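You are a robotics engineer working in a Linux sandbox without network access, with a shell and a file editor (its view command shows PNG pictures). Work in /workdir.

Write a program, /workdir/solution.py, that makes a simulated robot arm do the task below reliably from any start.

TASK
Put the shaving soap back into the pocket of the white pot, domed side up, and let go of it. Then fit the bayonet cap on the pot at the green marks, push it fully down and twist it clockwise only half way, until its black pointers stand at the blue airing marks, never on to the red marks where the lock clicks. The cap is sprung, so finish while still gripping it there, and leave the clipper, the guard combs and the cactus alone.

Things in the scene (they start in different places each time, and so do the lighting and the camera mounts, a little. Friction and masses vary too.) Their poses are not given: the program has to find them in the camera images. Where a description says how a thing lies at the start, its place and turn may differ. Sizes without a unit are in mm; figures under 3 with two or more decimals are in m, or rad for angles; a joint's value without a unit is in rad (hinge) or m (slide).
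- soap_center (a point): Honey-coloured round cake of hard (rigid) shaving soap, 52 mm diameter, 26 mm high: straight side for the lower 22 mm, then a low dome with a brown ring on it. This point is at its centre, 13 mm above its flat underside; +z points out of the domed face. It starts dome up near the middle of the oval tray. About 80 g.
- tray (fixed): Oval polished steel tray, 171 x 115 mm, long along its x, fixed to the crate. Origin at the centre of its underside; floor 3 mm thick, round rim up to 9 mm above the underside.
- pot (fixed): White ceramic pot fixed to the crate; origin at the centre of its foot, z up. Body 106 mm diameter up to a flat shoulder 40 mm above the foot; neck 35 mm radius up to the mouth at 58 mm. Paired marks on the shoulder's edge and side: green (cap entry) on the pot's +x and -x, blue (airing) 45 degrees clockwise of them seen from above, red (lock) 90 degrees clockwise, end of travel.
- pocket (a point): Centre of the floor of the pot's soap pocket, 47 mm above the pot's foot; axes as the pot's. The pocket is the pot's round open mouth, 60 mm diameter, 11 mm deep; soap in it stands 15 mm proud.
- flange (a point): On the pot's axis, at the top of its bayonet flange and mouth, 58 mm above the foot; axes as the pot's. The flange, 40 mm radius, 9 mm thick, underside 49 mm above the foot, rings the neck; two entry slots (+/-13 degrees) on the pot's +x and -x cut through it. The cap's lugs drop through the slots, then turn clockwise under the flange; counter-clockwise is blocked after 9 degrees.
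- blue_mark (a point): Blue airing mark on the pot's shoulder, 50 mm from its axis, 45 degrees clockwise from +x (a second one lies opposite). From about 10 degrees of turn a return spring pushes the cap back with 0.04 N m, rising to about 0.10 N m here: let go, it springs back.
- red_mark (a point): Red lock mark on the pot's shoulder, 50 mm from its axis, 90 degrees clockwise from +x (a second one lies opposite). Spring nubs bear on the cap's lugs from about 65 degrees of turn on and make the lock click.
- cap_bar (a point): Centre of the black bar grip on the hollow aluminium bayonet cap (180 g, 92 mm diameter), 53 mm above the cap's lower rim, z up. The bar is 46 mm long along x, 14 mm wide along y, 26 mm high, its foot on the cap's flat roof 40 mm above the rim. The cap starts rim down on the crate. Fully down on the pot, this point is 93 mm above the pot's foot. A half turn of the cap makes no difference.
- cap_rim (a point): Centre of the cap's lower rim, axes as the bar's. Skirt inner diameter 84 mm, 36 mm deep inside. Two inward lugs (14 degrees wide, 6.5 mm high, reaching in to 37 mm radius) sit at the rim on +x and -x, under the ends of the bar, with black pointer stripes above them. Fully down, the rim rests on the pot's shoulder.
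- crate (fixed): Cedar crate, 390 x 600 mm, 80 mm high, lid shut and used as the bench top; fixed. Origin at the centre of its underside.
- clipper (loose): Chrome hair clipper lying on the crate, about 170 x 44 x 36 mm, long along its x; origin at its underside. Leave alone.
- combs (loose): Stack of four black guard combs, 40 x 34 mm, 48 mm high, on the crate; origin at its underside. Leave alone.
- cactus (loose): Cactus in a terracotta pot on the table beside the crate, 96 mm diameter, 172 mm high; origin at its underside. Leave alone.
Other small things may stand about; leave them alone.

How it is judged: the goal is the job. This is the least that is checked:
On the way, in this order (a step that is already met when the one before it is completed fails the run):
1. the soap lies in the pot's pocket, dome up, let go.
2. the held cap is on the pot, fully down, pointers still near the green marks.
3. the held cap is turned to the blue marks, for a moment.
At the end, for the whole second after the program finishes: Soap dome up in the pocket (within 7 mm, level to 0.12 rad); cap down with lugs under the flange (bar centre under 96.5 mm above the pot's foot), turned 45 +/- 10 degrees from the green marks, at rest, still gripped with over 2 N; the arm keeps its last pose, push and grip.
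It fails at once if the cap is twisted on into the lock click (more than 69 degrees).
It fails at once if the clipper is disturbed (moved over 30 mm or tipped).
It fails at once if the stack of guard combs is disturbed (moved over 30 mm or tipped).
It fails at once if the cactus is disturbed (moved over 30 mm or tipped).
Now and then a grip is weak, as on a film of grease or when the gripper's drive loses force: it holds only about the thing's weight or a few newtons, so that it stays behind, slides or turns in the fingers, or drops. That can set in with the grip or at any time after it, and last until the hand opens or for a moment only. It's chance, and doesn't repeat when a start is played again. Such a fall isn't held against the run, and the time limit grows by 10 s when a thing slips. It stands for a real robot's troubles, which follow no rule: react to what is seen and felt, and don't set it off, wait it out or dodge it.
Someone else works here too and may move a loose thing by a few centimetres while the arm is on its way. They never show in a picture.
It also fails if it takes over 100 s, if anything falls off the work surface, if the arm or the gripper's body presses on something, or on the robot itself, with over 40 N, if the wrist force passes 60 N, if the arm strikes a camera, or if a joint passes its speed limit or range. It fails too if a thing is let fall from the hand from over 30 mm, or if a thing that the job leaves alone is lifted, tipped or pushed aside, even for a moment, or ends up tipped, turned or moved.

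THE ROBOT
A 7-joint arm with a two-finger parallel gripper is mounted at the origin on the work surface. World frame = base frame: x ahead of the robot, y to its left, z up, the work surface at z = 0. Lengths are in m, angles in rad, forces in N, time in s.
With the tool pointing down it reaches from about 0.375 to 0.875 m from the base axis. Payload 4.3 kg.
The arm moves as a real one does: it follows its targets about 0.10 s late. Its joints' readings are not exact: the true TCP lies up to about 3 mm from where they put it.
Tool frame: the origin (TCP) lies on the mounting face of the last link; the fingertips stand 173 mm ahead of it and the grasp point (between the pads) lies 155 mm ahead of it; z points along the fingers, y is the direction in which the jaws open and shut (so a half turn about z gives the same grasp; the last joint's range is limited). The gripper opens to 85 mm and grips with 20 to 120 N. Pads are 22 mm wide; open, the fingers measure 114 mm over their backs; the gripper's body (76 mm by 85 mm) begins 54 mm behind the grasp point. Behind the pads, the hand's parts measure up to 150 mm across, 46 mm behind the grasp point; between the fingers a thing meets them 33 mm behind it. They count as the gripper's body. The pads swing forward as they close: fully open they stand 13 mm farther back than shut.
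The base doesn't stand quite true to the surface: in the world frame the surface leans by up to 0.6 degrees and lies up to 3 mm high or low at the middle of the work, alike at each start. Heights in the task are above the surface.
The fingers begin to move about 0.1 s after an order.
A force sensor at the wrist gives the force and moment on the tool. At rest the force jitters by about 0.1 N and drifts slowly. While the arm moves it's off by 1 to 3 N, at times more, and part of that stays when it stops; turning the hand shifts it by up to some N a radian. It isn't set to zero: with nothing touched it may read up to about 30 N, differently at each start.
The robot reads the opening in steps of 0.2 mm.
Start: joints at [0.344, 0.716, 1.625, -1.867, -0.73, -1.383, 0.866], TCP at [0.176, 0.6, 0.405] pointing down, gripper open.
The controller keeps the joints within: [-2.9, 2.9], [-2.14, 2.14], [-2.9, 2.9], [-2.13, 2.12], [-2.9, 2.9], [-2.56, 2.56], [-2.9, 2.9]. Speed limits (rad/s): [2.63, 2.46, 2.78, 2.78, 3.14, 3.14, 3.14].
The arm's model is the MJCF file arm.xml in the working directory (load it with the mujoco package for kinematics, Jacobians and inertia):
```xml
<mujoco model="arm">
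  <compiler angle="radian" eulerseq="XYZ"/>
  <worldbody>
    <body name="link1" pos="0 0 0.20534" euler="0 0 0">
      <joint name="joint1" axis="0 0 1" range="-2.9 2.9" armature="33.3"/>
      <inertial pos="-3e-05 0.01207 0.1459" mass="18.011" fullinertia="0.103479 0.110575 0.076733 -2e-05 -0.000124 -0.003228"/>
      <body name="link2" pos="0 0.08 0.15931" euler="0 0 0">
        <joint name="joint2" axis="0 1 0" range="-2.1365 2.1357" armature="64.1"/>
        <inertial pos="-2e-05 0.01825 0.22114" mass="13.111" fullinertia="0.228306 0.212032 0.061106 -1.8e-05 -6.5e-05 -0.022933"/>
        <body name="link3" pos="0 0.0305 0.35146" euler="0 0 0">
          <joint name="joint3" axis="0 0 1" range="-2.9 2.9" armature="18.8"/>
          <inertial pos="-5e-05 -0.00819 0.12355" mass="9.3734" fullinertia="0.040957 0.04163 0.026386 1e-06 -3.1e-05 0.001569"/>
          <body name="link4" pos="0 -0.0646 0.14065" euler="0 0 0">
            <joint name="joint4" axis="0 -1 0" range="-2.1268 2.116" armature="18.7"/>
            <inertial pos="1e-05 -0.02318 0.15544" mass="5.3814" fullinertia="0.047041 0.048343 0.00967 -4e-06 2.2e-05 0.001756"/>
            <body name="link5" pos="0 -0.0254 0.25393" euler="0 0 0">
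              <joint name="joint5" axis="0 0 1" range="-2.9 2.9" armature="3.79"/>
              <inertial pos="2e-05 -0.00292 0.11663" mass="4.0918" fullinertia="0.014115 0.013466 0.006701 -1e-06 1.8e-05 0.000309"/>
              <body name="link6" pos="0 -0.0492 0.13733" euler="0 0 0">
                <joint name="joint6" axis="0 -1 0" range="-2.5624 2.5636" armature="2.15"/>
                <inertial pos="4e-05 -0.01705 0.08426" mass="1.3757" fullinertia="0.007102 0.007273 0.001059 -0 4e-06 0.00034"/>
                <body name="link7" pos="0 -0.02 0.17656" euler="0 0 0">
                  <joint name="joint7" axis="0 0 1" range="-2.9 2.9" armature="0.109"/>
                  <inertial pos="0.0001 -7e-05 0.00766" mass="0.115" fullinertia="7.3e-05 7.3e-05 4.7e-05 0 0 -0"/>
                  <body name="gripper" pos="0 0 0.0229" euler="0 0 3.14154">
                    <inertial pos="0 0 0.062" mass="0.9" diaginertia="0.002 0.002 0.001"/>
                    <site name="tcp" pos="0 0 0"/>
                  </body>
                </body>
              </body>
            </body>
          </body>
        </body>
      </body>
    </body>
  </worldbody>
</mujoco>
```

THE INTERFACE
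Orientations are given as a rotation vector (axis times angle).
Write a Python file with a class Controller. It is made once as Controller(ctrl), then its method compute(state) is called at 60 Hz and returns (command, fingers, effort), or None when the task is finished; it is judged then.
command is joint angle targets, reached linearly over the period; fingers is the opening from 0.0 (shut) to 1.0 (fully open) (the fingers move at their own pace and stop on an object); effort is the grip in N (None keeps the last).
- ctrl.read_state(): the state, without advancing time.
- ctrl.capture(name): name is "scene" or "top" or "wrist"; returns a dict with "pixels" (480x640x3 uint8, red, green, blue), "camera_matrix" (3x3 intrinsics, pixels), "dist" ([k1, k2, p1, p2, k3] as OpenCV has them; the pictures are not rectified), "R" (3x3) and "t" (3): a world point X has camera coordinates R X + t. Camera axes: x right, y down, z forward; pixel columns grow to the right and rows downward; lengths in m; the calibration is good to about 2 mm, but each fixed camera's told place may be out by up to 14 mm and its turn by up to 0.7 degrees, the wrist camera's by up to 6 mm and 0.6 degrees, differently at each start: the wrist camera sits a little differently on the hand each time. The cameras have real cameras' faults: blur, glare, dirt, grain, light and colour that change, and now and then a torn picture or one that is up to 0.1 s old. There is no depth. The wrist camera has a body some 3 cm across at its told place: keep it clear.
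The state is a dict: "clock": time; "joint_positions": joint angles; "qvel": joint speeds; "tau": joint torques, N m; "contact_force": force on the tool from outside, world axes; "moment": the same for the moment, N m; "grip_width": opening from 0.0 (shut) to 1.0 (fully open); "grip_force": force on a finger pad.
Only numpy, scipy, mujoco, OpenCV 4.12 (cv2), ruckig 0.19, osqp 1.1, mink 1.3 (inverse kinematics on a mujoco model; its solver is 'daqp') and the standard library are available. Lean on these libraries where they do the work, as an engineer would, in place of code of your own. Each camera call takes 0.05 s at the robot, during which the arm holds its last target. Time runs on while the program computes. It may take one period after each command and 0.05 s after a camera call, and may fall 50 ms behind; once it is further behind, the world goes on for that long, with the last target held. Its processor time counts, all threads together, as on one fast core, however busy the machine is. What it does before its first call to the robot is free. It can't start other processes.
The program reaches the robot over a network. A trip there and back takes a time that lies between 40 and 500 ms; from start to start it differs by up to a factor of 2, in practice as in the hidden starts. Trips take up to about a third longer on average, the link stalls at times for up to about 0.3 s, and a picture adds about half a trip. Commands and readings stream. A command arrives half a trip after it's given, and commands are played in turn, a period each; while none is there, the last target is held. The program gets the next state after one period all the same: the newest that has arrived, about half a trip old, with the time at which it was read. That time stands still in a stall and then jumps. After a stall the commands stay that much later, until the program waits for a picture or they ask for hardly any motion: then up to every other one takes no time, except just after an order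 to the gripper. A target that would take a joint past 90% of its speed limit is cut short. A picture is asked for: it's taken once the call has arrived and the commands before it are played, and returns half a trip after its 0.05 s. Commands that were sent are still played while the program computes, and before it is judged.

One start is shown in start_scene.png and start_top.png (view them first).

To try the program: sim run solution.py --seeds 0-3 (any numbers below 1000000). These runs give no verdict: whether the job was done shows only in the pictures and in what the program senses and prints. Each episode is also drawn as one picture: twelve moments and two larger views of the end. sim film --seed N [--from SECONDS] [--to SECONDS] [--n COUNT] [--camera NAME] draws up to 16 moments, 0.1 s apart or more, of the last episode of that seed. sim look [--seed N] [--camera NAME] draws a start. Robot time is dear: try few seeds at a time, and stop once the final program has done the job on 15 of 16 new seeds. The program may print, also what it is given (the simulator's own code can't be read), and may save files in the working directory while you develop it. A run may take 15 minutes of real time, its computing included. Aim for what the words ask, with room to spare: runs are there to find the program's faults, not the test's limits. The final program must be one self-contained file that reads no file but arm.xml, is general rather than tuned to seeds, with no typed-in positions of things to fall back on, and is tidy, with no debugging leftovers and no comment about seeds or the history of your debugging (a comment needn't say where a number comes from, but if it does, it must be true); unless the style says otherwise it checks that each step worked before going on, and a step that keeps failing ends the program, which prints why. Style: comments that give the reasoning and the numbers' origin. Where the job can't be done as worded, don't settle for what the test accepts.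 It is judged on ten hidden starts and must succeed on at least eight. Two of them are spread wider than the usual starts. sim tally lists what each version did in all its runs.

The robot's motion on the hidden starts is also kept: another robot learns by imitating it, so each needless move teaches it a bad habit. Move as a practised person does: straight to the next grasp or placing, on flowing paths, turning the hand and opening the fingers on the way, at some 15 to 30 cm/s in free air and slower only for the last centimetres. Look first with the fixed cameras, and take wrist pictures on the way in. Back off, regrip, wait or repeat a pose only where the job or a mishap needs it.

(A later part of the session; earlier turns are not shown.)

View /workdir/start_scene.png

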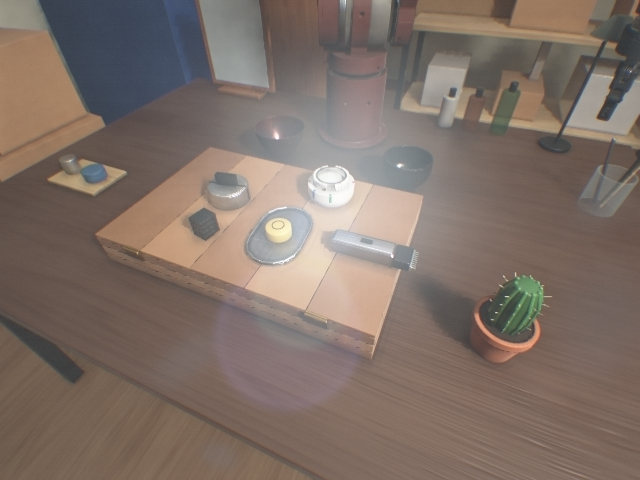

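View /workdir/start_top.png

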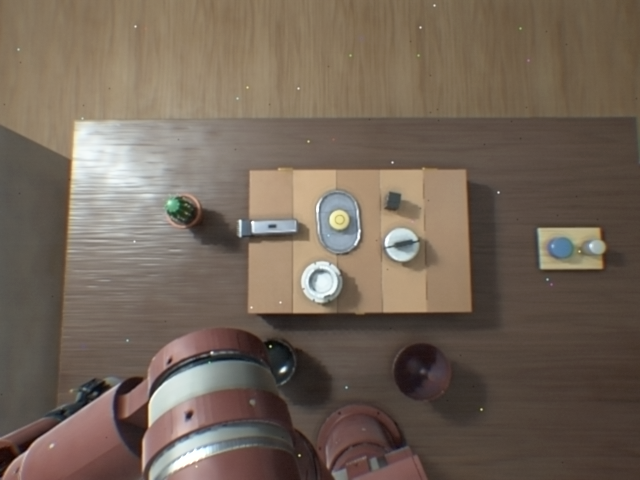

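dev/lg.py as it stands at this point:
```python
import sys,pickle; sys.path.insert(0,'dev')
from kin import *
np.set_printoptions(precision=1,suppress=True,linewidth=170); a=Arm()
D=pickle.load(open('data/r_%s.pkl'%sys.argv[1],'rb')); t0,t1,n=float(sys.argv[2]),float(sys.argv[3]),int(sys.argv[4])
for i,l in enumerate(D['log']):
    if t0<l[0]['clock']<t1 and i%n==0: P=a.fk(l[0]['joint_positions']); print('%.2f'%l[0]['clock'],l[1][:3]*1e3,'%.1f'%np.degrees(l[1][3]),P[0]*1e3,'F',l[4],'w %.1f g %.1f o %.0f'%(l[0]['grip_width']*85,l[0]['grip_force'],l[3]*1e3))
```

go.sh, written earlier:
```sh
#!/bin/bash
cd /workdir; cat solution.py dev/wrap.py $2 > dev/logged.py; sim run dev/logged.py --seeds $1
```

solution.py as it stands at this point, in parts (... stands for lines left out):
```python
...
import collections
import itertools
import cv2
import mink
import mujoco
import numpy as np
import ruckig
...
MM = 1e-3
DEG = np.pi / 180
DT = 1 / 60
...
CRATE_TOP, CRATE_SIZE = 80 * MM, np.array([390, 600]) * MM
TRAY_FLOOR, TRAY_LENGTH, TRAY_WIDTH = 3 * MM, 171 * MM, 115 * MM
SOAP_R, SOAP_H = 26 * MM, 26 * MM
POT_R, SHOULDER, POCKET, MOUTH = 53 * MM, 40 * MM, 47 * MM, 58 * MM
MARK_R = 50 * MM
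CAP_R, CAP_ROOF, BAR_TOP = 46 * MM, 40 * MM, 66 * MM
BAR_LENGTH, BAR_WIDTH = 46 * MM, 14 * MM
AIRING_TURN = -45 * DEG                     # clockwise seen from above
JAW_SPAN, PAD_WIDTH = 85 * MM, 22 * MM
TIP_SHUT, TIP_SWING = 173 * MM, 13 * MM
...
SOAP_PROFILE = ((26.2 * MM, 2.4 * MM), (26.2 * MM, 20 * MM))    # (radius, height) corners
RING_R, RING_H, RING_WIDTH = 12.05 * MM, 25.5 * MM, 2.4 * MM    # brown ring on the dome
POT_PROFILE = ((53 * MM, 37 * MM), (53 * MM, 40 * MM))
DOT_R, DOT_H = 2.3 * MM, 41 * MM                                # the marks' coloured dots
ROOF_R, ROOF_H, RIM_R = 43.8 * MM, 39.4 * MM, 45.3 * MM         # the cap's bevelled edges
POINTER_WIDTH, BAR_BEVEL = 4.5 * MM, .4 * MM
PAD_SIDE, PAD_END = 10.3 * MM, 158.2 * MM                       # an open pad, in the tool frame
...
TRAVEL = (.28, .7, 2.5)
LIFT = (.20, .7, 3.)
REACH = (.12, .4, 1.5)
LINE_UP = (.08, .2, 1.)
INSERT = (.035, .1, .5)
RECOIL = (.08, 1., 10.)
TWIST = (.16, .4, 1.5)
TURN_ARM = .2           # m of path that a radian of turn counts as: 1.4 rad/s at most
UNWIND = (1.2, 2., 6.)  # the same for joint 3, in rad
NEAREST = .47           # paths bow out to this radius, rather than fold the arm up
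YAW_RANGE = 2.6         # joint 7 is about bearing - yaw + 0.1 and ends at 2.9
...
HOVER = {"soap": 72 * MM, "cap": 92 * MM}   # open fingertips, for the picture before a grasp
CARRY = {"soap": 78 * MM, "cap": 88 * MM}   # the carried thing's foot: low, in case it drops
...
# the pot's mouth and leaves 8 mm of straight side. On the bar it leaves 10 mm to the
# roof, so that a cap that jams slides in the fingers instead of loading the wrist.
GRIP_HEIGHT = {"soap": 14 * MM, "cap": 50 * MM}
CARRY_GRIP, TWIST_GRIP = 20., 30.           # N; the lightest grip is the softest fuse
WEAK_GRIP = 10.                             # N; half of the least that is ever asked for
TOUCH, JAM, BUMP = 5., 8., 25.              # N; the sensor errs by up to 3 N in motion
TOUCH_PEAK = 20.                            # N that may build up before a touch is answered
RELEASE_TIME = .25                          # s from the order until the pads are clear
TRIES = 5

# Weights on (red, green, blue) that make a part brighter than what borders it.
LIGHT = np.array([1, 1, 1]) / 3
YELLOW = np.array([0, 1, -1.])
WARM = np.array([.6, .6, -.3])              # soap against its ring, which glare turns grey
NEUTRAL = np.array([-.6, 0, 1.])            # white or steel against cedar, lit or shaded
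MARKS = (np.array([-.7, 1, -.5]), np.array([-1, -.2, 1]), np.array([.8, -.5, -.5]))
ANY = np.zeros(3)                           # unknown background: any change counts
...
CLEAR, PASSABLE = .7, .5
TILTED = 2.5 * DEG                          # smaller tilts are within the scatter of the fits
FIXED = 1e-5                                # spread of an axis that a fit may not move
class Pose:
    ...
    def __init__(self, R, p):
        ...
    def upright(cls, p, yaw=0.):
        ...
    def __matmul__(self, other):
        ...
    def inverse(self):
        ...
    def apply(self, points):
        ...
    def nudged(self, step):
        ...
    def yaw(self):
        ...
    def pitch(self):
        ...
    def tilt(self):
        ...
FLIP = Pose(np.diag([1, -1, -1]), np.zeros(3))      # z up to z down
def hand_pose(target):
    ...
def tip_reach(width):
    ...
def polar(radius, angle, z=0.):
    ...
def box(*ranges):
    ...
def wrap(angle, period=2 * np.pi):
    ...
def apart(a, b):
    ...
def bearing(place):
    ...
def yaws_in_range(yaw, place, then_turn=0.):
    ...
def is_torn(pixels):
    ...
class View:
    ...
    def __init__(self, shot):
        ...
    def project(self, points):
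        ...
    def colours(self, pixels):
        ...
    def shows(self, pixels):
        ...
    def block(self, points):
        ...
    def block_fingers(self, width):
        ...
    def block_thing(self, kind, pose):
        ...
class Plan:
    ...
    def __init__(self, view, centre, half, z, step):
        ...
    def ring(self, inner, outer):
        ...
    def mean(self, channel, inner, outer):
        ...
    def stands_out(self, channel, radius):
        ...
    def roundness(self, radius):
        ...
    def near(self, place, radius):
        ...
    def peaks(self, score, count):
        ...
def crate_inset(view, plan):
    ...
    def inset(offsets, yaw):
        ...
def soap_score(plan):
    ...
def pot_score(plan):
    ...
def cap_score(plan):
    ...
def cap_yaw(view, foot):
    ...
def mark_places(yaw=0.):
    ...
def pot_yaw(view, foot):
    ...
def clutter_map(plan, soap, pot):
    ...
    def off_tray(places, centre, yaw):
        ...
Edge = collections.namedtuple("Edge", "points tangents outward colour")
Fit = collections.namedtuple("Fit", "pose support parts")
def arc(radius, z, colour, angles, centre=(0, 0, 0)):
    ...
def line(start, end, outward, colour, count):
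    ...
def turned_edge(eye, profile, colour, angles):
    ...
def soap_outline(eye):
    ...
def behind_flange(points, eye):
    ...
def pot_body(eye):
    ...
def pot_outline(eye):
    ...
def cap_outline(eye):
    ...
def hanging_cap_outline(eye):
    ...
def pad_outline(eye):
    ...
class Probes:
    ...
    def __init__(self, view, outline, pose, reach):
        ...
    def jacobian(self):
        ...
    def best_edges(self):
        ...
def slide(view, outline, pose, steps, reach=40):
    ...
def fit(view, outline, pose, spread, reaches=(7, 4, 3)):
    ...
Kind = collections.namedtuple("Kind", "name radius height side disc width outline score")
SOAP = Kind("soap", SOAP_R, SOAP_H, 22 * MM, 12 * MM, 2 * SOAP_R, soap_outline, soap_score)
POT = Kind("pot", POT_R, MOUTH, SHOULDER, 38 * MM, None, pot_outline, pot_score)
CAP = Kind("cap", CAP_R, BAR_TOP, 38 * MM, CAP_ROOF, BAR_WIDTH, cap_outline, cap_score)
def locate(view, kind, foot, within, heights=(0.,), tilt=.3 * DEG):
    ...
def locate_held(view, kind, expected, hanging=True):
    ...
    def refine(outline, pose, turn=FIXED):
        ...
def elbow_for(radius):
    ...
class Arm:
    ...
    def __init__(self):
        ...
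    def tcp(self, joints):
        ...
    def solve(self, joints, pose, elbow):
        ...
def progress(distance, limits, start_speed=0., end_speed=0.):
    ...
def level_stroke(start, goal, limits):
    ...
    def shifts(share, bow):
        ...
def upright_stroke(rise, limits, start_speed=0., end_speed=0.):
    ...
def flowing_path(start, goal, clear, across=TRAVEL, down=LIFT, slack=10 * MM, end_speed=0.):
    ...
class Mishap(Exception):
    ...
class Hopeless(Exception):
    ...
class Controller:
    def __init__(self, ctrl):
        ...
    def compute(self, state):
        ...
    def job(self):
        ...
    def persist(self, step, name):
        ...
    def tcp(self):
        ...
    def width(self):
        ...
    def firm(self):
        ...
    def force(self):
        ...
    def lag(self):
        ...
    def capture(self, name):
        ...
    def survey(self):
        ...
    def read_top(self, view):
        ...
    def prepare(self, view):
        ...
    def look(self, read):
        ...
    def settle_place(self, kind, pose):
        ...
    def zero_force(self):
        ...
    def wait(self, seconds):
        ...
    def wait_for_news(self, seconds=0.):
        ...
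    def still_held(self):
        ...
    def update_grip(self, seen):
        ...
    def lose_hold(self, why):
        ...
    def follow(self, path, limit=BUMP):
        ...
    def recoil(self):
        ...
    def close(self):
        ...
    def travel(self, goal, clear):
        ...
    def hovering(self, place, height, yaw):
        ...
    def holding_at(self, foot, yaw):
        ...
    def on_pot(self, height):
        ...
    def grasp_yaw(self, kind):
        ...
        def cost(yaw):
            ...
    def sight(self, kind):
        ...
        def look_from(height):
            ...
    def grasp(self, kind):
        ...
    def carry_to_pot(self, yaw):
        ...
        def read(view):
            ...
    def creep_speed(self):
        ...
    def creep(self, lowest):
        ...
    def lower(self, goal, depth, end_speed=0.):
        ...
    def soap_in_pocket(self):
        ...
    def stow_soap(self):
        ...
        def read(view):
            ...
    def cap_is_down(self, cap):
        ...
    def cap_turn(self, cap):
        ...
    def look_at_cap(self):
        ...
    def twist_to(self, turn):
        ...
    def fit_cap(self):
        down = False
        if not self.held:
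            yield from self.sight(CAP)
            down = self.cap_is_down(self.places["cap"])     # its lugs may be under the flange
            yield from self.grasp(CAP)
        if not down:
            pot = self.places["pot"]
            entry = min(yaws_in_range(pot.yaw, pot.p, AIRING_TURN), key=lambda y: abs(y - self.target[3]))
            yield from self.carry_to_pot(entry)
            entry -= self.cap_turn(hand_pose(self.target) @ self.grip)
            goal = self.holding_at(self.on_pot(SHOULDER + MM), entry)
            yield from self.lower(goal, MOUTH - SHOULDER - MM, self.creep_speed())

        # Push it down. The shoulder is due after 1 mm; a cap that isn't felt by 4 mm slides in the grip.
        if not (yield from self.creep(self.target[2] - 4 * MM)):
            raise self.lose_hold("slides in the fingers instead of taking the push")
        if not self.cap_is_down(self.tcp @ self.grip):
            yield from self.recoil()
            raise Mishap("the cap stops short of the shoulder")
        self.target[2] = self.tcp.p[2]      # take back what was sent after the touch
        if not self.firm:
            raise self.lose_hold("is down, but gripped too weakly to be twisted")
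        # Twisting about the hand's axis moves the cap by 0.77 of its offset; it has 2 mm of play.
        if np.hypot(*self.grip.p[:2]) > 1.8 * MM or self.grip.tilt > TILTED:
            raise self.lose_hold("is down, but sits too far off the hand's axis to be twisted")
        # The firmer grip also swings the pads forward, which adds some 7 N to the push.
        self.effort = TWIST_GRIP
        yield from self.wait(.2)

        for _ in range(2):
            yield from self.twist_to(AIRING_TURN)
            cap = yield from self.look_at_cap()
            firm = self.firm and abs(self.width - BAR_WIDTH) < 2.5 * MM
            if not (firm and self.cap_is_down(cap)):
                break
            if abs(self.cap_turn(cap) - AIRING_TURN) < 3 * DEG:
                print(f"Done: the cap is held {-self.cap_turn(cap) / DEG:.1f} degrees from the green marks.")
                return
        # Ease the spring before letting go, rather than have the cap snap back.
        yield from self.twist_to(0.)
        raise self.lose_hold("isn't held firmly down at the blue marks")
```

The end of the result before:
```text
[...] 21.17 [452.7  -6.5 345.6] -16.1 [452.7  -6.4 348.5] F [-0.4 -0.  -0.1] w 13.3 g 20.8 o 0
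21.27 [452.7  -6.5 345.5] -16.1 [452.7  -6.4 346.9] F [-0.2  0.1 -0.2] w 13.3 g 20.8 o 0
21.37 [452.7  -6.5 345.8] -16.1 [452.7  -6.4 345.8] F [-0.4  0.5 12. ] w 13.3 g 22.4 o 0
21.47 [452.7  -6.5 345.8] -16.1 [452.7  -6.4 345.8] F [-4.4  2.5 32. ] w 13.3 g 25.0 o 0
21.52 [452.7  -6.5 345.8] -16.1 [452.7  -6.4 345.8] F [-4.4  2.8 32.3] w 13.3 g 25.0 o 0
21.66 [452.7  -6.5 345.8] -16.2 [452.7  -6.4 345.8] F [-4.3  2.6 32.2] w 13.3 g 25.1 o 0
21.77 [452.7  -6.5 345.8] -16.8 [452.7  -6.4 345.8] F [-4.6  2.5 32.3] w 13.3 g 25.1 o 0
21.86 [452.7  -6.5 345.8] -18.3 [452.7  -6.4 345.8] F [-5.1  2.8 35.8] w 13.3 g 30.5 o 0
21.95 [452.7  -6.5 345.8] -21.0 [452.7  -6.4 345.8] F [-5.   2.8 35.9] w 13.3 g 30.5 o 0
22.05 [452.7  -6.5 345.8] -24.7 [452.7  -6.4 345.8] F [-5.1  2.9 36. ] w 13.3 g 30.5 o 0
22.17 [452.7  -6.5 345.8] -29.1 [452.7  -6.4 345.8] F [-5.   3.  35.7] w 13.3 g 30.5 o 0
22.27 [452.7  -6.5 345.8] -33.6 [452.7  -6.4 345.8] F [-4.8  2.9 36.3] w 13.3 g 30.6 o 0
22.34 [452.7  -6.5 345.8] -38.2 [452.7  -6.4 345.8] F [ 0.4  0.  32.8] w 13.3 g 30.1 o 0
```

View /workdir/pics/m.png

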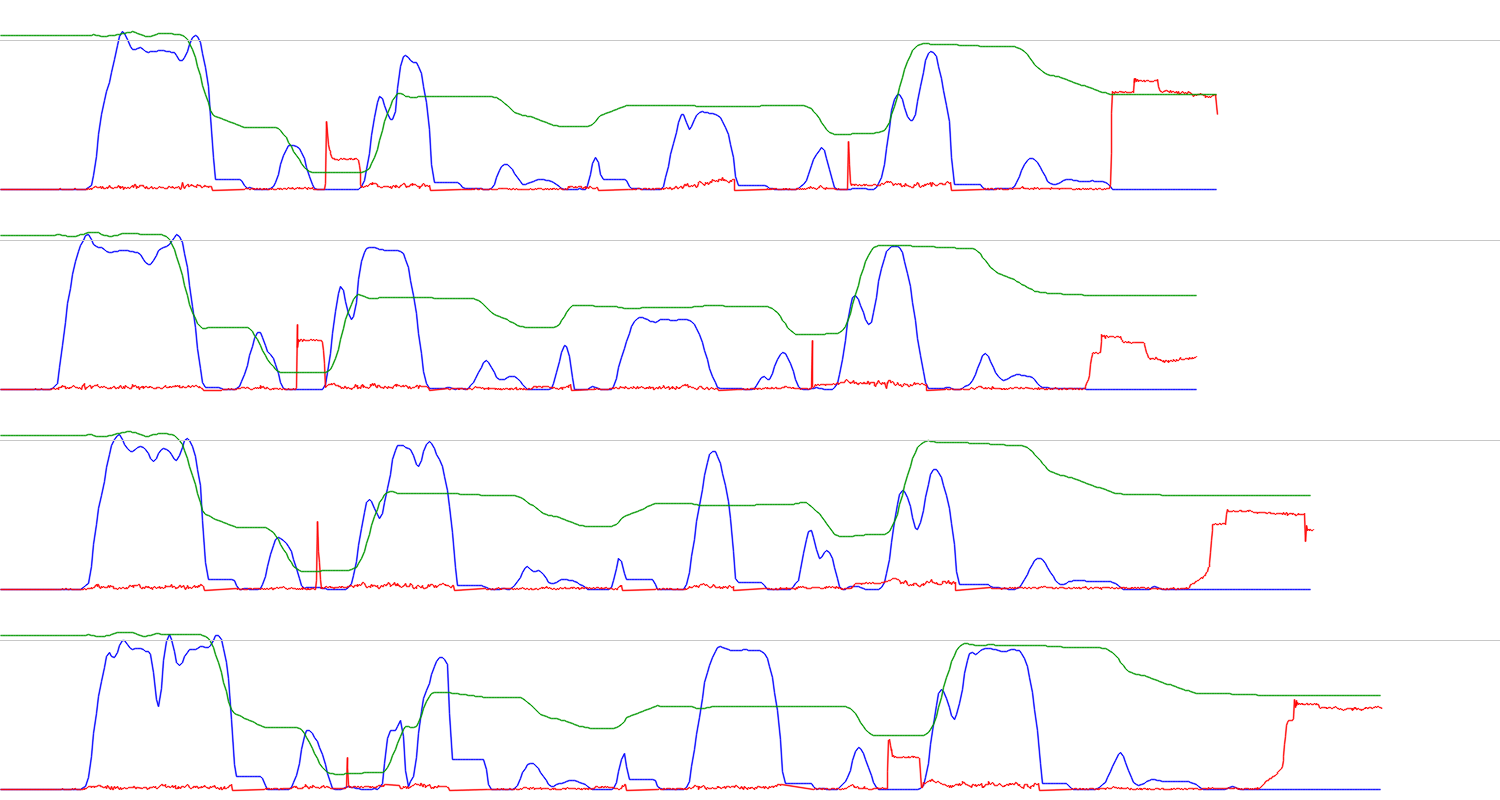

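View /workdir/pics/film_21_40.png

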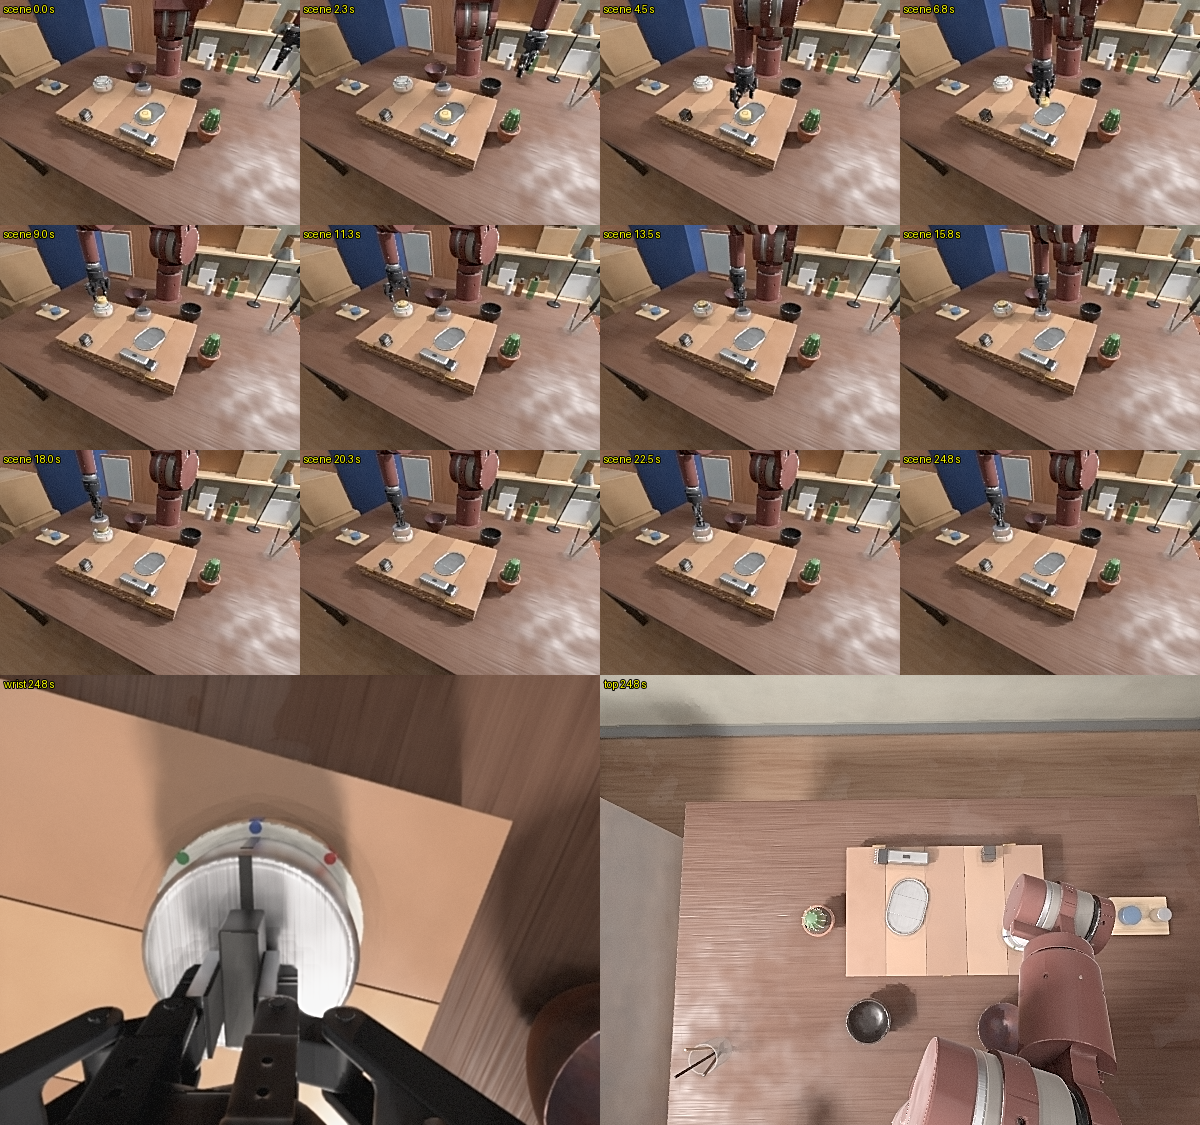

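```bash
cd /workdir; python - <<'E'
s=open('/workdir/solution.py').read()
def rep(a,b):
    global s
    assert a in s,a
    s=s.replace(a,b)
rep("SHOULDER + MM), entry","SHOULDER + CREEP_GAP), entry"); rep("MOUTH - SHOULDER - MM,","MOUTH - SHOULDER - CREEP_GAP,")
rep("""        # Push it down. The shoulder is due after 1 mm; a cap that isn't felt by 4 mm slides in the grip.
        if not (yield from self.creep(self.target[2] - 4 * MM)):""","""        # Push it down. If nothing is felt 3 mm past the shoulder, the cap is sliding in the grip.
        if not (yield from self.creep(self.target[2] - CREEP_GAP - 3 * MM)):""")
rep("RELEASE_TIME = .25","CREEP_GAP = 1.7 * MM                        # the seat's height is seen to about 1 mm\nRELEASE_TIME = .25")
open('/workdir/solution.py','w').write(s)
E
cat > dev/inj_weak.py <<'E'
_L=Controller
class Controller(_L):
    weak=False; done=set()
    @property
    def firm(s): return not s.weak and s.state['grip_force']>WEAK_GRIP
    def close(s):
        if 'c' not in s.done: s.done=s.done|{'c'}; s.weak=True; s.say('INJECT weak close')
        yield from super().close()
    def twist_to(s,t):
        if 't' not in s.done: s.done=s.done|{'t'}; s.weak=True; s.say('INJECT weak twist')
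        yield from super().twist_to(t)
    def lower(s,goal,depth,end_speed=0.):
        if s.held is CAP and 'l' not in s.done: s.done=s.done|{'l'}; goal=goal-[0,0,.006,0,0]; s.say('INJECT 6 mm too deep')
        yield from super().lower(goal,depth,end_speed)
    def compute(s,st):
        r=super().compute(st)
        if s.opening>0: s.weak=False
        return r
E
dev/go.sh 29 dev/inj_weak.py
```

```text
seed 29: ran (53.75 s, 0.15 s of it while the program computed)
  peaks (forces smoothed over 0.04 s; joint_speed as a share of its limit): {'wrist_N': 17.2, 'joint_speed': 0.44}
  printed:
      1.1 lag 0.54 {'soap': array([522.5, 157.5]), 'cap': array([ 450. , -182.5]), 'pot': array([457.5,  -7.5])} capyaw 162
    id 208997
      4.6 look x1 | [521.9 158.2  84.9] y-0.0 t0.0 s0.92
      5.6 INJECT weak close
    6.7 s: the grip on the soap is weak; gripping anew.
    8.9 s, putting the soap in the pocket: the soap slipped out of the fingers.
     11.0 look x1 | [517.7 158.6  84.1] y-0.0 t0.0 s0.93
     15.5 look x1 | [457.4  -5.2 162.5] y73.7 t0.0 s0.87 | [452.6  -6.7  82.8] y164.1 t0.0 s0.98
            vs expected [1.4 0.2 2. ] pitch -0.0 grip 21.0 N 50.6 mm F [-0.1  0.1 -0.7] dpot [-4.3  0.2  2.8]
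     16.9 entry servo err [0.  0.3]
     18.8 look x1 | [450.2  -8.4 127.4] y-0.1 t3.4 s0.82 | [452.6  -6.7  82.8] y164.1 t0.0 s0.96
     21.4 look x1 | [ 445.1 -184.7   84.7] y166.7 t0.0 s0.81
     25.7 look x1 | [453.4  -6.4 171.6] y-15.7 t0.1 s0.79 | [453.   -6.5  82.8] y164.0 t0.0 s0.93
            vs expected [0.5 0.2 0.8] pitch 0.0 grip 21.0 N 13.3 mm F [ 0.2  0.2 -1.4] dpot [ 0.4  0.2 -0. ]
     25.7 INJECT 6 mm too deep
     27.3 entry servo err [ 0.1 -0.2]
     32.6 creep True foot-seat -8.9 [ 0.8 -0.4  5.5] r 0.45
    33.5 s, fitting the cap: the cap stops short of the shoulder.
     35.1 look x1 | [455.4  -7.1 182.2] y-15.8 t0.3 s0.81 | [453.1  -6.4  82.8] y163.9 t0.0 s0.96
            vs expected [ 0.9 -0.1 10.7] pitch -0.0 grip 19.5 N 13.6 mm F [-0.  -0.1 -0. ] dpot [0.1 0.1 0. ]
     38.4 entry servo err [-0.2  0.1]
     40.4 creep False foot-seat 16.1 [-0.   0.1  0.6] r 0.45
     41.7 creep True foot-seat 1.8 [-0.7 -0.6  6.2] r 0.45
     41.9 INJECT weak twist
     44.3 look x1 | [453.   -6.4 122.5] y-60.2 t0.0 s0.79
            vs expected [-0.4  0.4 -2. ] pitch -0.0 grip 24.9 N 13.8 mm F [ 1.   0.5 18.2] dpot [-0.1  0.  39.8]
    46.0 s, fitting the cap: the cap isn't held firmly down at the blue marks.
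     47.9 look x1 | [452.8  -5.9 124.2] y163.4 t0.0 s0.91
     49.6 creep True foot-seat 0.9 [-0.2  0.1  6.6] r 0.45
     52.2 look x1 | [453.3  -5.8 122.6] y-60.4 t0.0 s0.83
            vs expected [ 0.4  0.3 -1.2] pitch 0.0 grip 35.5 N 13.1 mm F [ 2.2 -2.1  7.7] dpot [ 0.3  0.6 39.9]
    Done: the cap is held 44.6 degrees from the green marks.
    mount [-2.9  1.8 -3.5 -2.4  1.7 -4.2 -2.7  1.8 -3.8 -2.7  1.8 -3.7 -2.8  1.6 -3.5 -3.1  1.7 -3.4]
seed 29 drawn, picture: /workdir/pics/film_22_29.png
1 run
```

```bash
cd /workdir && wc -l solution.py && sed -n 1,520p solution.py
```

```bash
cd /workdir && sed -n 520,1100p solution.py
```

```bash
cd /workdir && cat dev/lg.py dev/go.sh; cat dev/wrap.py; ls dev; python dev/lg.py 208997 6 9.2 4
```

```text
1231 solution.py
"""Put the soap into the pot, fit the bayonet cap and hold it at the airing marks.

The top camera gives rough places. On the way in to each grasp or placing, one
wrist picture is matched against the thing's outline, which is good to about half
a millimetre once the camera's true seat on the hand has been found from the
finger pads in the same pictures. The link is too slow for force control, so the
arm moves by sight and uses touch only for the cap's last millimetres and to
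notice mishaps. The job is a generator that yields once per control period.
"""
import collections
import itertools

import cv2
import mink
import mujoco
import numpy as np
import ruckig

cv2.setNumThreads(1)

MM = 1e-3
DEG = np.pi / 180
DT = 1 / 60

# ---- From the task's description. Heights are above each thing's foot. ---------
CRATE_TOP, CRATE_SIZE = 80 * MM, np.array([390, 600]) * MM
TRAY_FLOOR, TRAY_LENGTH, TRAY_WIDTH = 3 * MM, 171 * MM, 115 * MM
SOAP_R, SOAP_H = 26 * MM, 26 * MM
POT_R, SHOULDER, POCKET, MOUTH = 53 * MM, 40 * MM, 47 * MM, 58 * MM
MARK_R = 50 * MM
CAP_R, CAP_ROOF, BAR_TOP = 46 * MM, 40 * MM, 66 * MM
BAR_LENGTH, BAR_WIDTH = 46 * MM, 14 * MM
AIRING_TURN = -45 * DEG                     # clockwise seen from above
JAW_SPAN, PAD_WIDTH = 85 * MM, 22 * MM
TIP_SHUT, TIP_SWING = 173 * MM, 13 * MM

# ---- Where edges show, measured in wrist pictures and checked against touch. ---
SOAP_PROFILE = ((26.2 * MM, 2.4 * MM), (26.2 * MM, 20 * MM))    # (radius, height) corners
RING_R, RING_H, RING_WIDTH = 12.05 * MM, 25.5 * MM, 2.4 * MM    # brown ring on the dome
POT_PROFILE = ((53 * MM, 37 * MM), (53 * MM, 40 * MM))
DOT_R, DOT_H = 2.3 * MM, 41 * MM                                # the marks' coloured dots
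ROOF_R, ROOF_H, RIM_R = 43.8 * MM, 39.4 * MM, 45.3 * MM         # the cap's bevelled edges
POINTER_WIDTH, BAR_BEVEL = 4.5 * MM, .4 * MM
PAD_SIDE, PAD_END = 10.3 * MM, 158.2 * MM                       # an open pad, in the tool frame

# ---- Motion --------------------------------------------------------------------
# (speed, acceleration, jerk). The servo strays some 4 mm per m/s^2 (measured), so
# the closer a move ends to contact, the softer it brakes.
TRAVEL = (.28, .7, 2.5)
LIFT = (.20, .7, 3.)
REACH = (.12, .4, 1.5)
LINE_UP = (.08, .2, 1.)
INSERT = (.035, .1, .5)
RECOIL = (.08, 1., 10.)
TWIST = (.16, .4, 1.5)
TURN_ARM = .2           # m of path that a radian of turn counts as: 1.4 rad/s at most
UNWIND = (1.2, 2., 6.)  # the same for joint 3, in rad
NEAREST = .47           # paths bow out to this radius, rather than fold the arm up
YAW_RANGE = 2.6         # joint 7 is about bearing - yaw + 0.1 and ends at 2.9
# Heights above the crate. The tallest things are the bar (66) and the potted soap (73).
HOVER = {"soap": 72 * MM, "cap": 92 * MM}   # open fingertips, for the picture before a grasp
CARRY = {"soap": 78 * MM, "cap": 88 * MM}   # the carried thing's foot: low, in case it drops
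# Fingertips above the thing's foot when gripping. On the soap that is 3 mm clear of
# the pot's mouth and leaves 8 mm of straight side. On the bar it leaves 10 mm to the
# roof, so that a cap that jams slides in the fingers instead of loading the wrist.
GRIP_HEIGHT = {"soap": 14 * MM, "cap": 50 * MM}
CARRY_GRIP, TWIST_GRIP = 20., 30.           # N; the lightest grip is the softest fuse
WEAK_GRIP = 10.                             # N; half of the least that is ever asked for
TOUCH, JAM, BUMP = 5., 8., 25.              # N; the sensor errs by up to 3 N in motion
TOUCH_PEAK = 20.                            # N that may build up before a touch is answered
CREEP_GAP = 1.7 * MM                        # the seat's height is seen to about 1 mm
RELEASE_TIME = .25                          # s from the order until the pads are clear
TRIES = 5

# Weights on (red, green, blue) that make a part brighter than what borders it.
LIGHT = np.array([1, 1, 1]) / 3
YELLOW = np.array([0, 1, -1.])
WARM = np.array([.6, .6, -.3])              # soap against its ring, which glare turns grey
NEUTRAL = np.array([-.6, 0, 1.])            # white or steel against cedar, lit or shaded
MARKS = (np.array([-.7, 1, -.5]), np.array([-1, -.2, 1]), np.array([.8, -.5, -.5]))
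ANY = np.zeros(3)                           # unknown background: any change counts
# Share of an outline that must lie on edges: at once, and as the best of three pictures.
CLEAR, PASSABLE = .7, .5
TILTED = 2.5 * DEG                          # smaller tilts are within the scatter of the fits
FIXED = 1e-5                                # spread of an axis that a fit may not move


# ==== Geometry ==================================================================

class Pose:
    """A rigid frame: rotation matrix R and origin p."""

    def __init__(self, R, p):
        self.R, self.p = np.array(R, float), np.array(p, float)

    @classmethod
    def upright(cls, p, yaw=0.):
        return cls(np.eye(3), p).nudged([0, 0, 0, 0, 0, yaw])

    def __matmul__(self, other):
        return Pose(self.R @ other.R, self.p + self.R @ other.p)

    def inverse(self):
        return Pose(self.R.T, -self.R.T @ self.p)

    def apply(self, points):
        return points @ self.R.T + self.p

    def nudged(self, step):
        """This frame moved by (shift, rotation vector) along its own axes."""
        return self @ Pose(cv2.Rodrigues(np.array(step[3:], float))[0], step[:3])

    @property
    def yaw(self):
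        return np.arctan2(self.R[1, 0], self.R[0, 0])

    @property
    def pitch(self):
        return -np.arcsin(self.R[2, 0])

    @property
    def tilt(self):
        return np.arccos(min(1., abs(self.R[2, 2])))


FLIP = Pose(np.diag([1, -1, -1]), np.zeros(3))      # z up to z down


def hand_pose(target):
    """The tool frame for a target (x, y, z, yaw, pitch about the jaws' axis)."""
    return Pose.upright(target[:3], target[3]).nudged([0, 0, 0, 0, target[4], 0]) @ FLIP


def tip_reach(width):
    """The fingertips' distance from the TCP; the pads swing on an arc as they close."""
    return TIP_SHUT - TIP_SWING * (max(0., width - 8 * MM) / (JAW_SPAN - 8 * MM)) ** 2


def polar(radius, angle, z=0.):
    return np.stack(np.broadcast_arrays(radius * np.cos(angle), radius * np.sin(angle), z), -1)


def box(*ranges):
    return np.array(list(itertools.product(*ranges)), float)


def wrap(angle, period=2 * np.pi):
    return (angle + period / 2) % period - period / 2


def apart(a, b):
    """Level distance between two places."""
    return np.hypot(a[0] - b[0], a[1] - b[1])


def bearing(place):
    return np.arctan2(place[1], place[0])


def yaws_in_range(yaw, place, then_turn=0.):
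    """The half-turn twins of a yaw that joint 7 can reach at a place, and turn on from."""
    twins = wrap(yaw, np.pi) + np.pi * np.arange(-2, 3)
    turns = twins - bearing(place)
    return twins[np.maximum(abs(turns), abs(turns + then_turn)) < YAW_RANGE]


# ==== Pictures ==================================================================

def is_torn(pixels):
    """At a tear, upright edges break off between two rows. Whole pictures score under 1.8."""
    grey = cv2.blur(cv2.cvtColor(pixels, cv2.COLOR_RGB2GRAY).astype(np.float32), (5, 1))
    breaks = abs(np.diff(np.diff(grey[:, ::2], axis=1), axis=0)).mean(1)
    return (breaks[2:-2] / (np.maximum(breaks[:-4], breaks[4:]) + .05)).max() > 2.1


class View:
    """One picture and the pose of the camera that took it."""

    def __init__(self, shot):
        # The median removes hot pixels, the blur most of the grain.
        clean = cv2.medianBlur(np.ascontiguousarray(shot["pixels"]), 3)
        self.image = cv2.GaussianBlur(clean.astype(np.float32), (5, 5), .8)
        self.K, self.dist = np.asarray(shot["camera_matrix"]), np.asarray(shot["dist"])
        self.camera = Pose(shot["R"], shot["t"]).inverse()
        self.blocked = np.zeros(self.image.shape[:2], np.uint8)
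        self.hand = None

    def project(self, points):
        """World points to pixels: OpenCV's lens model, without its costly Jacobian."""
        local = (points - self.camera.p) @ self.camera.R
        x, y = local[..., 0] / local[..., 2], local[..., 1] / local[..., 2]
        k1, k2, p1, p2, k3 = self.dist
        r2 = np.minimum(x * x + y * y, 1.)      # the polynomial folds back far outside the picture
        radial = 1 + r2 * (k1 + r2 * (k2 + r2 * k3))
        u = x * radial + 2 * p1 * x * y + p2 * (r2 + 2 * x * x)
        v = y * radial + 2 * p2 * x * y + p1 * (r2 + 2 * y * y)
        return np.stack([self.K[0, 0] * u + self.K[0, 2], self.K[1, 1] * v + self.K[1, 2]], -1)

    def colours(self, pixels):
        return cv2.remap(self.image, pixels.astype(np.float32), None, cv2.INTER_LINEAR,
                         borderMode=cv2.BORDER_REPLICATE)

    def shows(self, pixels):
        """Which of an (n, m, 2) array of pixels are in the picture and not blocked."""
        return cv2.remap(self.blocked, pixels.astype(np.float32), None, cv2.INTER_NEAREST,
                         borderValue=1) == 0

    def block(self, points):
        """Ignore what lies behind the convex hull of these world points, and 4 px around."""
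        hull = cv2.convexHull(np.round(self.project(points)).astype(np.int32))
        cv2.fillConvexPoly(self.blocked, hull, 1)
        cv2.polylines(self.blocked, [hull], True, 1, 8)

    def block_fingers(self, width):
        tip = tip_reach(width)
        for side in (-1, 1):
            pad = box((-PAD_WIDTH / 2, PAD_WIDTH / 2), side * (width / 2 + np.array([0, 12 * MM])),
                      (tip - 40 * MM, tip))
            links = box((-18 * MM, 18 * MM), side * np.array([width / 4, 70 * MM]), (80 * MM, tip - 45 * MM))
            self.block(self.hand.apply(pad))
            self.block(self.hand.apply(links))

    def block_thing(self, kind, pose):
        angles = np.linspace(0, 2 * np.pi, 36, endpoint=False)
        self.block(pose.apply(np.vstack([polar(kind.radius, angles, z) for z in (0, kind.side)])))


# ==== Rough search, in a picture redrawn as a map ===============================

class Plan:
    """A picture redrawn on the level plane at height z (rows along x, columns along y)."""

    def __init__(self, view, centre, half, z, step):
        axes = [c + np.arange(-h, h + step / 2, step) for c, h in zip(centre, np.broadcast_to(half, 2))]
        x, y = np.meshgrid(*axes, indexing="ij")
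        self.grid = np.stack([x, y, np.full_like(x, z)], -1)
        self.step = step
        pixels = view.project(self.grid)
        self.seen = view.shows(pixels).astype(np.float32)
        # In logarithms, contrasts don't change with exposure or white balance.
        red, green, blue = cv2.split(np.log(view.colours(pixels) + 10))
        self.light = (red + green + blue) / 3
        self.grey = blue - red
        self.green = green - red
        self.yellow = np.minimum(green, red) - blue
        channels = cv2.merge([.5 * self.light, 1.5 * self.grey, 1.5 * self.green])
        along_x, along_y = (cv2.Sobel(channels, -1, k, 1 - k, scale=1 / 8) for k in (0, 1))
        xx, yy, xy = (np.einsum("ijc,ijc->ij", a, b) * self.seen
                      for a, b in ((along_x, along_x), (along_y, along_y), (along_x, along_y)))
        # Edge direction as a doubled angle; slopes under 1.5 % a cell count for little.
        self.edges = (xx - yy) / (xx + yy + .015 ** 2), 2 * xy / (xx + yy + .015 ** 2)

    def ring(self, inner, outer):
        """An averaging kernel over a ring, and the bearing of each of its cells."""
        cells = np.arange(-int(outer / self.step) - 1, int(outer / self.step) + 2)
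        r = np.hypot(cells[:, None], cells)
        kernel = np.clip(outer / self.step - r + .5, 0, 1) * np.clip(r - inner / self.step + .5, 0, 1)
        return kernel / kernel.sum(), np.arctan2(cells, cells[:, None])

    def mean(self, channel, inner, outer):
        kernel, _ = self.ring(inner, outer)
        seen = 1. if self.seen.all() else cv2.filter2D(self.seen, -1, kernel) + 1e-4
        return cv2.filter2D(channel * self.seen, -1, kernel) / seen

    def stands_out(self, channel, radius):
        """By how much a disc at each place exceeds its surroundings."""
        return (self.mean(channel, -1, radius - 4 * MM)
                - self.mean(channel, radius + 5 * MM, radius + 14 * MM)).clip(0, .6)

    def roundness(self, radius):
        """How well the edges around each place follow a circle, 0..1."""
        kernel, angle = self.ring(radius - 2.5 * MM, radius + 2.5 * MM)
        return (cv2.filter2D(self.edges[0], -1, kernel * np.cos(2 * angle))
                + cv2.filter2D(self.edges[1], -1, kernel * np.sin(2 * angle))).clip(0)

    def near(self, place, radius):
        return np.hypot(self.grid[..., 0] - place[0], self.grid[..., 1] - place[1]) < radius

    def peaks(self, score, count):
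        """The highest separate peaks of a score map, as (x and y, score)."""
        score, found = score.copy(), []
        for _ in range(count):
            index = np.unravel_index(score.argmax(), score.shape)
            found.append((self.grid[index][:2], score[index]))
            score[self.near(self.grid[index], 25 * MM)] = 0
        return found


def crate_inset(view, plan):
    """How far each cell of a plan lies inside the crate, a pale rectangle on the dark table."""
    lid = Plan(view, (.58, 0.), (.42, .6), CRATE_TOP, 8 * MM)
    offsets = lid.grid[:81, :101, :2] - lid.grid[40, 50, :2]

    def inset(offsets, yaw):
        local = offsets @ Pose.upright(np.zeros(3), yaw).R[:2, :2]
        return (CRATE_SIZE / 2 - abs(local)).min(-1)

    guesses = []
    for yaw in np.arange(-24, 25, 3) * DEG:
        depth = inset(offsets, yaw)
        kernel = np.sign(depth) * (abs(depth) < 30 * MM)
        kernel[kernel < 0] *= (kernel > 0).sum() / (kernel < 0).sum()
        (centre, score), = lid.peaks(cv2.filter2D(lid.light, -1, kernel), 1)
        guesses.append((score, centre, yaw))
    _, centre, yaw = max(guesses, key=lambda guess: guess[0])
    return inset(plan.grid[..., :2] - centre, yaw)


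def soap_score(plan):
    # Cedar is as short of blue as the soap, but redder; the cactus is greener but dark.
    colour = plan.yellow + .5 * np.minimum(plan.green, 0) + .3 * plan.light
    return plan.roundness(SOAP_R) * plan.stands_out(colour, SOAP_R)


def pot_score(plan):
    return plan.roundness(POT_R) * plan.stands_out(plan.grey + .5 * plan.light, POT_R)


def cap_score(plan):
    dark_bar = plan.mean(plan.light, 26 * MM, 42 * MM) - plan.mean(plan.light, -1, 12 * MM)
    return plan.roundness(CAP_R) * plan.stands_out(plan.grey, CAP_R) * dark_bar.clip(0, .4)


def cap_yaw(view, foot):
    """The turn at which the bar and its pointers cover the darkest pixels."""
    yaws = np.arange(0, 180, 2) * DEG
    r = np.arange(-42, 43, 2) * MM
    points = foot + polar(r, yaws[:, None], np.where(abs(r) < BAR_LENGTH / 2, BAR_TOP, CAP_ROOF))
    return yaws[(view.colours(view.project(points)) @ LIGHT).mean(1).argmin()]


def mark_places(yaw=0.):
    """Centres of the green, blue and red dots, in shape (..., colour, side, xyz)."""
    angles = AIRING_TURN * np.arange(3)[:, None] + np.array([0, np.pi])
    return polar(MARK_R, np.asarray(yaw)[..., None, None] + angles, DOT_H)


def pot_yaw(view, foot):
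    """The turn at which the dots' places show the dots' colours best."""
    yaws = np.arange(0, 180, 1.5) * DEG
    score = 0
    for k, colour in enumerate(MARKS):
        pixels = view.project(foot + mark_places(yaws)[:, k])
        tint = view.colours(pixels) @ colour
        score = score + ((tint - np.median(tint)).clip(0) * view.shows(pixels)).sum(1)
    return yaws[score.argmax()]


def clutter_map(plan, soap, pot):
    """0..1 for each cell of the top plan: something other than cedar, tray or soap is there."""
    steel = np.median(plan.grey[plan.near(pot, POT_R)])
    cedar = np.median(plan.grey[plan.near(pot, POT_R + 25 * MM) & ~plan.near(pot, POT_R + 5 * MM)])
    clutter = np.clip(2 * (plan.grey - cedar) / max(steel - cedar, .05) - .5, 0, 1)
    clutter[plan.near(soap, SOAP_R + 5 * MM)] = 1

    def off_tray(places, centre, yaw):
        """Distance outside the tray, taken as a stadium."""
        offset, axis = places - centre, polar(1., yaw)[:2]
        straight = (TRAY_LENGTH - TRAY_WIDTH) / 2
        spine = np.clip(offset @ axis, -straight, straight)[..., None] * axis
        return np.linalg.norm(offset - spine, axis=-1) - TRAY_WIDTH / 2

    around = plan.near(soap, .13)
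    places, vote = plan.grid[around][::5, :2], clutter[around][::5] - .5
    guesses = [(soap + along * polar(1., yaw)[:2], yaw)
               for yaw in np.arange(0, 180, 12) * DEG for along in np.arange(-30, 31, 10) * MM]
    tray = max(guesses, key=lambda guess: vote[off_tray(places, *guess) < 0].sum())
    return clutter * (off_tray(plan.grid[..., :2], *tray) > 3 * MM)


# ==== Exact poses, from outlines ================================================

# An outline is a list of edges in the thing's own frame, as seen from `eye`. Each sample
# has a tangent and a direction out of the part that is the brighter one in `colour`.
Edge = collections.namedtuple("Edge", "points tangents outward colour")
Fit = collections.namedtuple("Fit", "pose support parts")


def arc(radius, z, colour, angles, centre=(0, 0, 0)):
    return Edge(polar(radius, angles, z) + centre, polar(1., angles + np.pi / 2),
                polar(1., angles), colour)


def line(start, end, outward, colour, count):
    points = np.linspace(start, end, count)
    return Edge(points, np.tile(points[1] - points[0], (count, 1)),
                np.tile(np.array(outward, float), (count, 1)), colour)


def turned_edge(eye, profile, colour, angles):
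    """A round body's outline: at each bearing, the profile's corner that sticks out most."""
    radius, z = np.transpose(profile)
    corner = ((radius - (polar(1., angles) @ eye)[:, None]) / (eye[2] - z)).argmax(1)
    return arc(radius[corner], z[corner], colour, angles)


def soap_outline(eye):
    angles = np.arange(0, 360, 5) * DEG
    return [turned_edge(eye, SOAP_PROFILE, YELLOW, angles),
            arc(RING_R - RING_WIDTH / 2, RING_H, WARM, angles[::3]),
            arc(RING_R + RING_WIDTH / 2, RING_H, -WARM, angles[::3])]


def behind_flange(points, eye):
    """Whether the flange (40 mm radius, and 3 mm to spare) hides these points of the pot."""
    share = (MOUTH - points[..., 2:]) / (eye[2] - points[..., 2:])
    return np.linalg.norm((points + share * (eye - points))[..., :2], axis=-1) < 43 * MM


def pot_body(eye):
    angles = np.arange(0, 360, 4) * DEG
    angles = angles[~behind_flange(polar(POT_R, angles, SHOULDER), eye)]
    return [turned_edge(eye, POT_PROFILE, NEUTRAL, angles)]


def pot_outline(eye):
    edges = pot_body(eye)
    for colour, pair in zip(MARKS, mark_places()):
        for centre in pair[~behind_flange(pair, eye)]:
            # Outwards the dot runs into its stripe on the pot's side.
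            angles = bearing(centre) + np.linspace(65, 295, 10) * DEG
            edges.append(arc(DOT_R, 0., colour, angles, centre))
    return edges


def cap_outline(eye):
    # The side and the bar's foot mirror their surroundings, so they are left out.
    edges = [arc(ROOF_R, ROOF_H, NEUTRAL, np.r_[10:171:5, 190:351:5] * DEG)]
    a, b, top = BAR_LENGTH / 2 - BAR_BEVEL, BAR_WIDTH / 2 - BAR_BEVEL, BAR_TOP - BAR_BEVEL
    for side in (-1, 1):
        if side * eye[1] < b:
            edges.append(line([-a + 2 * MM, side * b, top], [a - 2 * MM, side * b, top],
                              [0, side, 0], -LIGHT, 16))
        if side * eye[0] > -a:      # else the bar hides this pointer
            for y in (-POINTER_WIDTH / 2, POINTER_WIDTH / 2):
                edges.append(line([side * 27 * MM, y, CAP_ROOF], [side * 42 * MM, y, CAP_ROOF],
                                  [0, y, 0], -LIGHT, 10))
    return edges


def hanging_cap_outline(eye):
    """Above the pot the rim shows too, against the white shoulder. It reveals a tilt."""
    angles = bearing(eye) + np.linspace(-30, 30, 20) * DEG
    return cap_outline(eye) + [arc(RIM_R, 0., -NEUTRAL, angles)]


def pad_outline(eye):
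    """End and far side of each fully open pad, in the tool frame, short of the round corners."""
    edges, x = [], -PAD_SIDE
    for y in (-JAW_SPAN / 2, JAW_SPAN / 2):
        edges.append(line([7 * MM, y, PAD_END], [-6 * MM, y, PAD_END], [0, 0, 1], ANY, 14))
        edges.append(line([x, y, PAD_END - 5 * MM], [x, y, PAD_END - 22 * MM], [-1, 0, 0], ANY, 14))
    return edges


class Probes:
    """An outline laid over a picture, with the edge strength across each visible sample."""

    def __init__(self, view, outline, pose, reach):
        self.view, self.pose = view, pose
        edges = outline(pose.inverse().apply(view.camera.p))
        points, tangents, outward = (np.vstack([edge[i] for edge in edges]) for i in range(3))
        part = np.concatenate([np.full(len(edge.points), i) for i, edge in enumerate(edges)])
        pixels = view.project(pose.apply(points))
        along = view.project(pose.apply(points + 1e-4 * tangents)) - pixels
        normals = along[:, ::-1] * [1, -1] / np.linalg.norm(along, axis=1, keepdims=True)
        out = view.project(pose.apply(points + 1e-4 * outward)) - pixels
        normals *= np.sign(np.sum(normals * out, 1))[:, None]
        seen = view.shows(pixels[:, None])[:, 0]
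        self.points, self.pixels, self.normals, self.part = (a[seen] for a in (points, pixels, normals, part))
        self.visible, self.enough = seen.mean(), seen.sum() >= 20
        if not self.enough:
            return
        self.offsets = np.arange(-reach, reach + .25, .5)
        across = np.arange(-reach - 1, reach + 1.25, .5)[None, :, None]
        rgb = view.colours(self.pixels[:, None] + across * self.normals[:, None])
        drop = rgb[:, :-4] - rgb[:, 4:]         # over 2 px
        colour = np.array([edge.colour for edge in edges])[self.part]
        self.strength = np.where(colour.any(1)[:, None], np.einsum("nmc,nc->nm", drop, colour),
                                 np.linalg.norm(drop, axis=2) / np.sqrt(3))

    def jacobian(self):
        """Pixels that each sample moves across its edge, per unit on each of the six axes."""
        moved = (self.view.project(self.pose.nudged(1e-5 * axis).apply(self.points)) for axis in np.eye(6))
        return np.stack([np.sum((pixels - self.pixels) * self.normals, 1) / 1e-5 for pixels in moved], 1)

    def best_edges(self):
        """The offset of the best edge at each sample, and its clarity, 0..1."""
        nearness = 1 - .4 * (self.offsets / self.offsets[-1]) ** 2
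        best = np.clip((self.strength * nearness).argmax(1), 1, len(self.offsets) - 2)
        left, top, right = (self.strength[np.arange(len(best)), best + k] for k in (-1, 0, 1))
        bend = np.minimum(left - 2 * top + right, -1e-6)
        offset = self.offsets[best] + .5 * np.clip(.5 * (left - right) / bend, -2, 2)
        return offset, np.clip((top - 2) / 5, 0, 1)     # a step of 2 grey levels may be grain


def slide(view, outline, pose, steps, reach=40):
    """The one of these small steps from a pose that puts the outline on the most edges."""
    probes = Probes(view, outline, pose, reach)
    if not probes.enough:
        return pose
    # Saturate, so that many faint edges outvote a few glaring ones; blur for the steps' pitch.
    strength = probes.strength.clip(0)
    votes = cv2.GaussianBlur(strength / (strength + 10), (13, 1), 2.)
    index = np.round((steps @ probes.jacobian().T + reach) * 2).astype(int).clip(0, votes.shape[1] - 1)
    return pose.nudged(steps[votes[np.arange(len(votes)), index].sum(1).argmax()])


def fit(view, outline, pose, spread, reaches=(7, 4, 3)):
    """Pull an outline onto the picture's edges by robust least squares.

    `spread` is how far each of the six axes is expected to stray from `pose`. The
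    support is the share of visible samples that end within 1.5 px of a clear edge;
    `parts` has the same for each edge of the outline.
    """
    start, stiffness = pose, np.diag(1 / np.square(spread))
    for reach in reaches:
        probes = Probes(view, outline, pose, reach)
        if not probes.enough:
            return Fit(start, 0., {})
```

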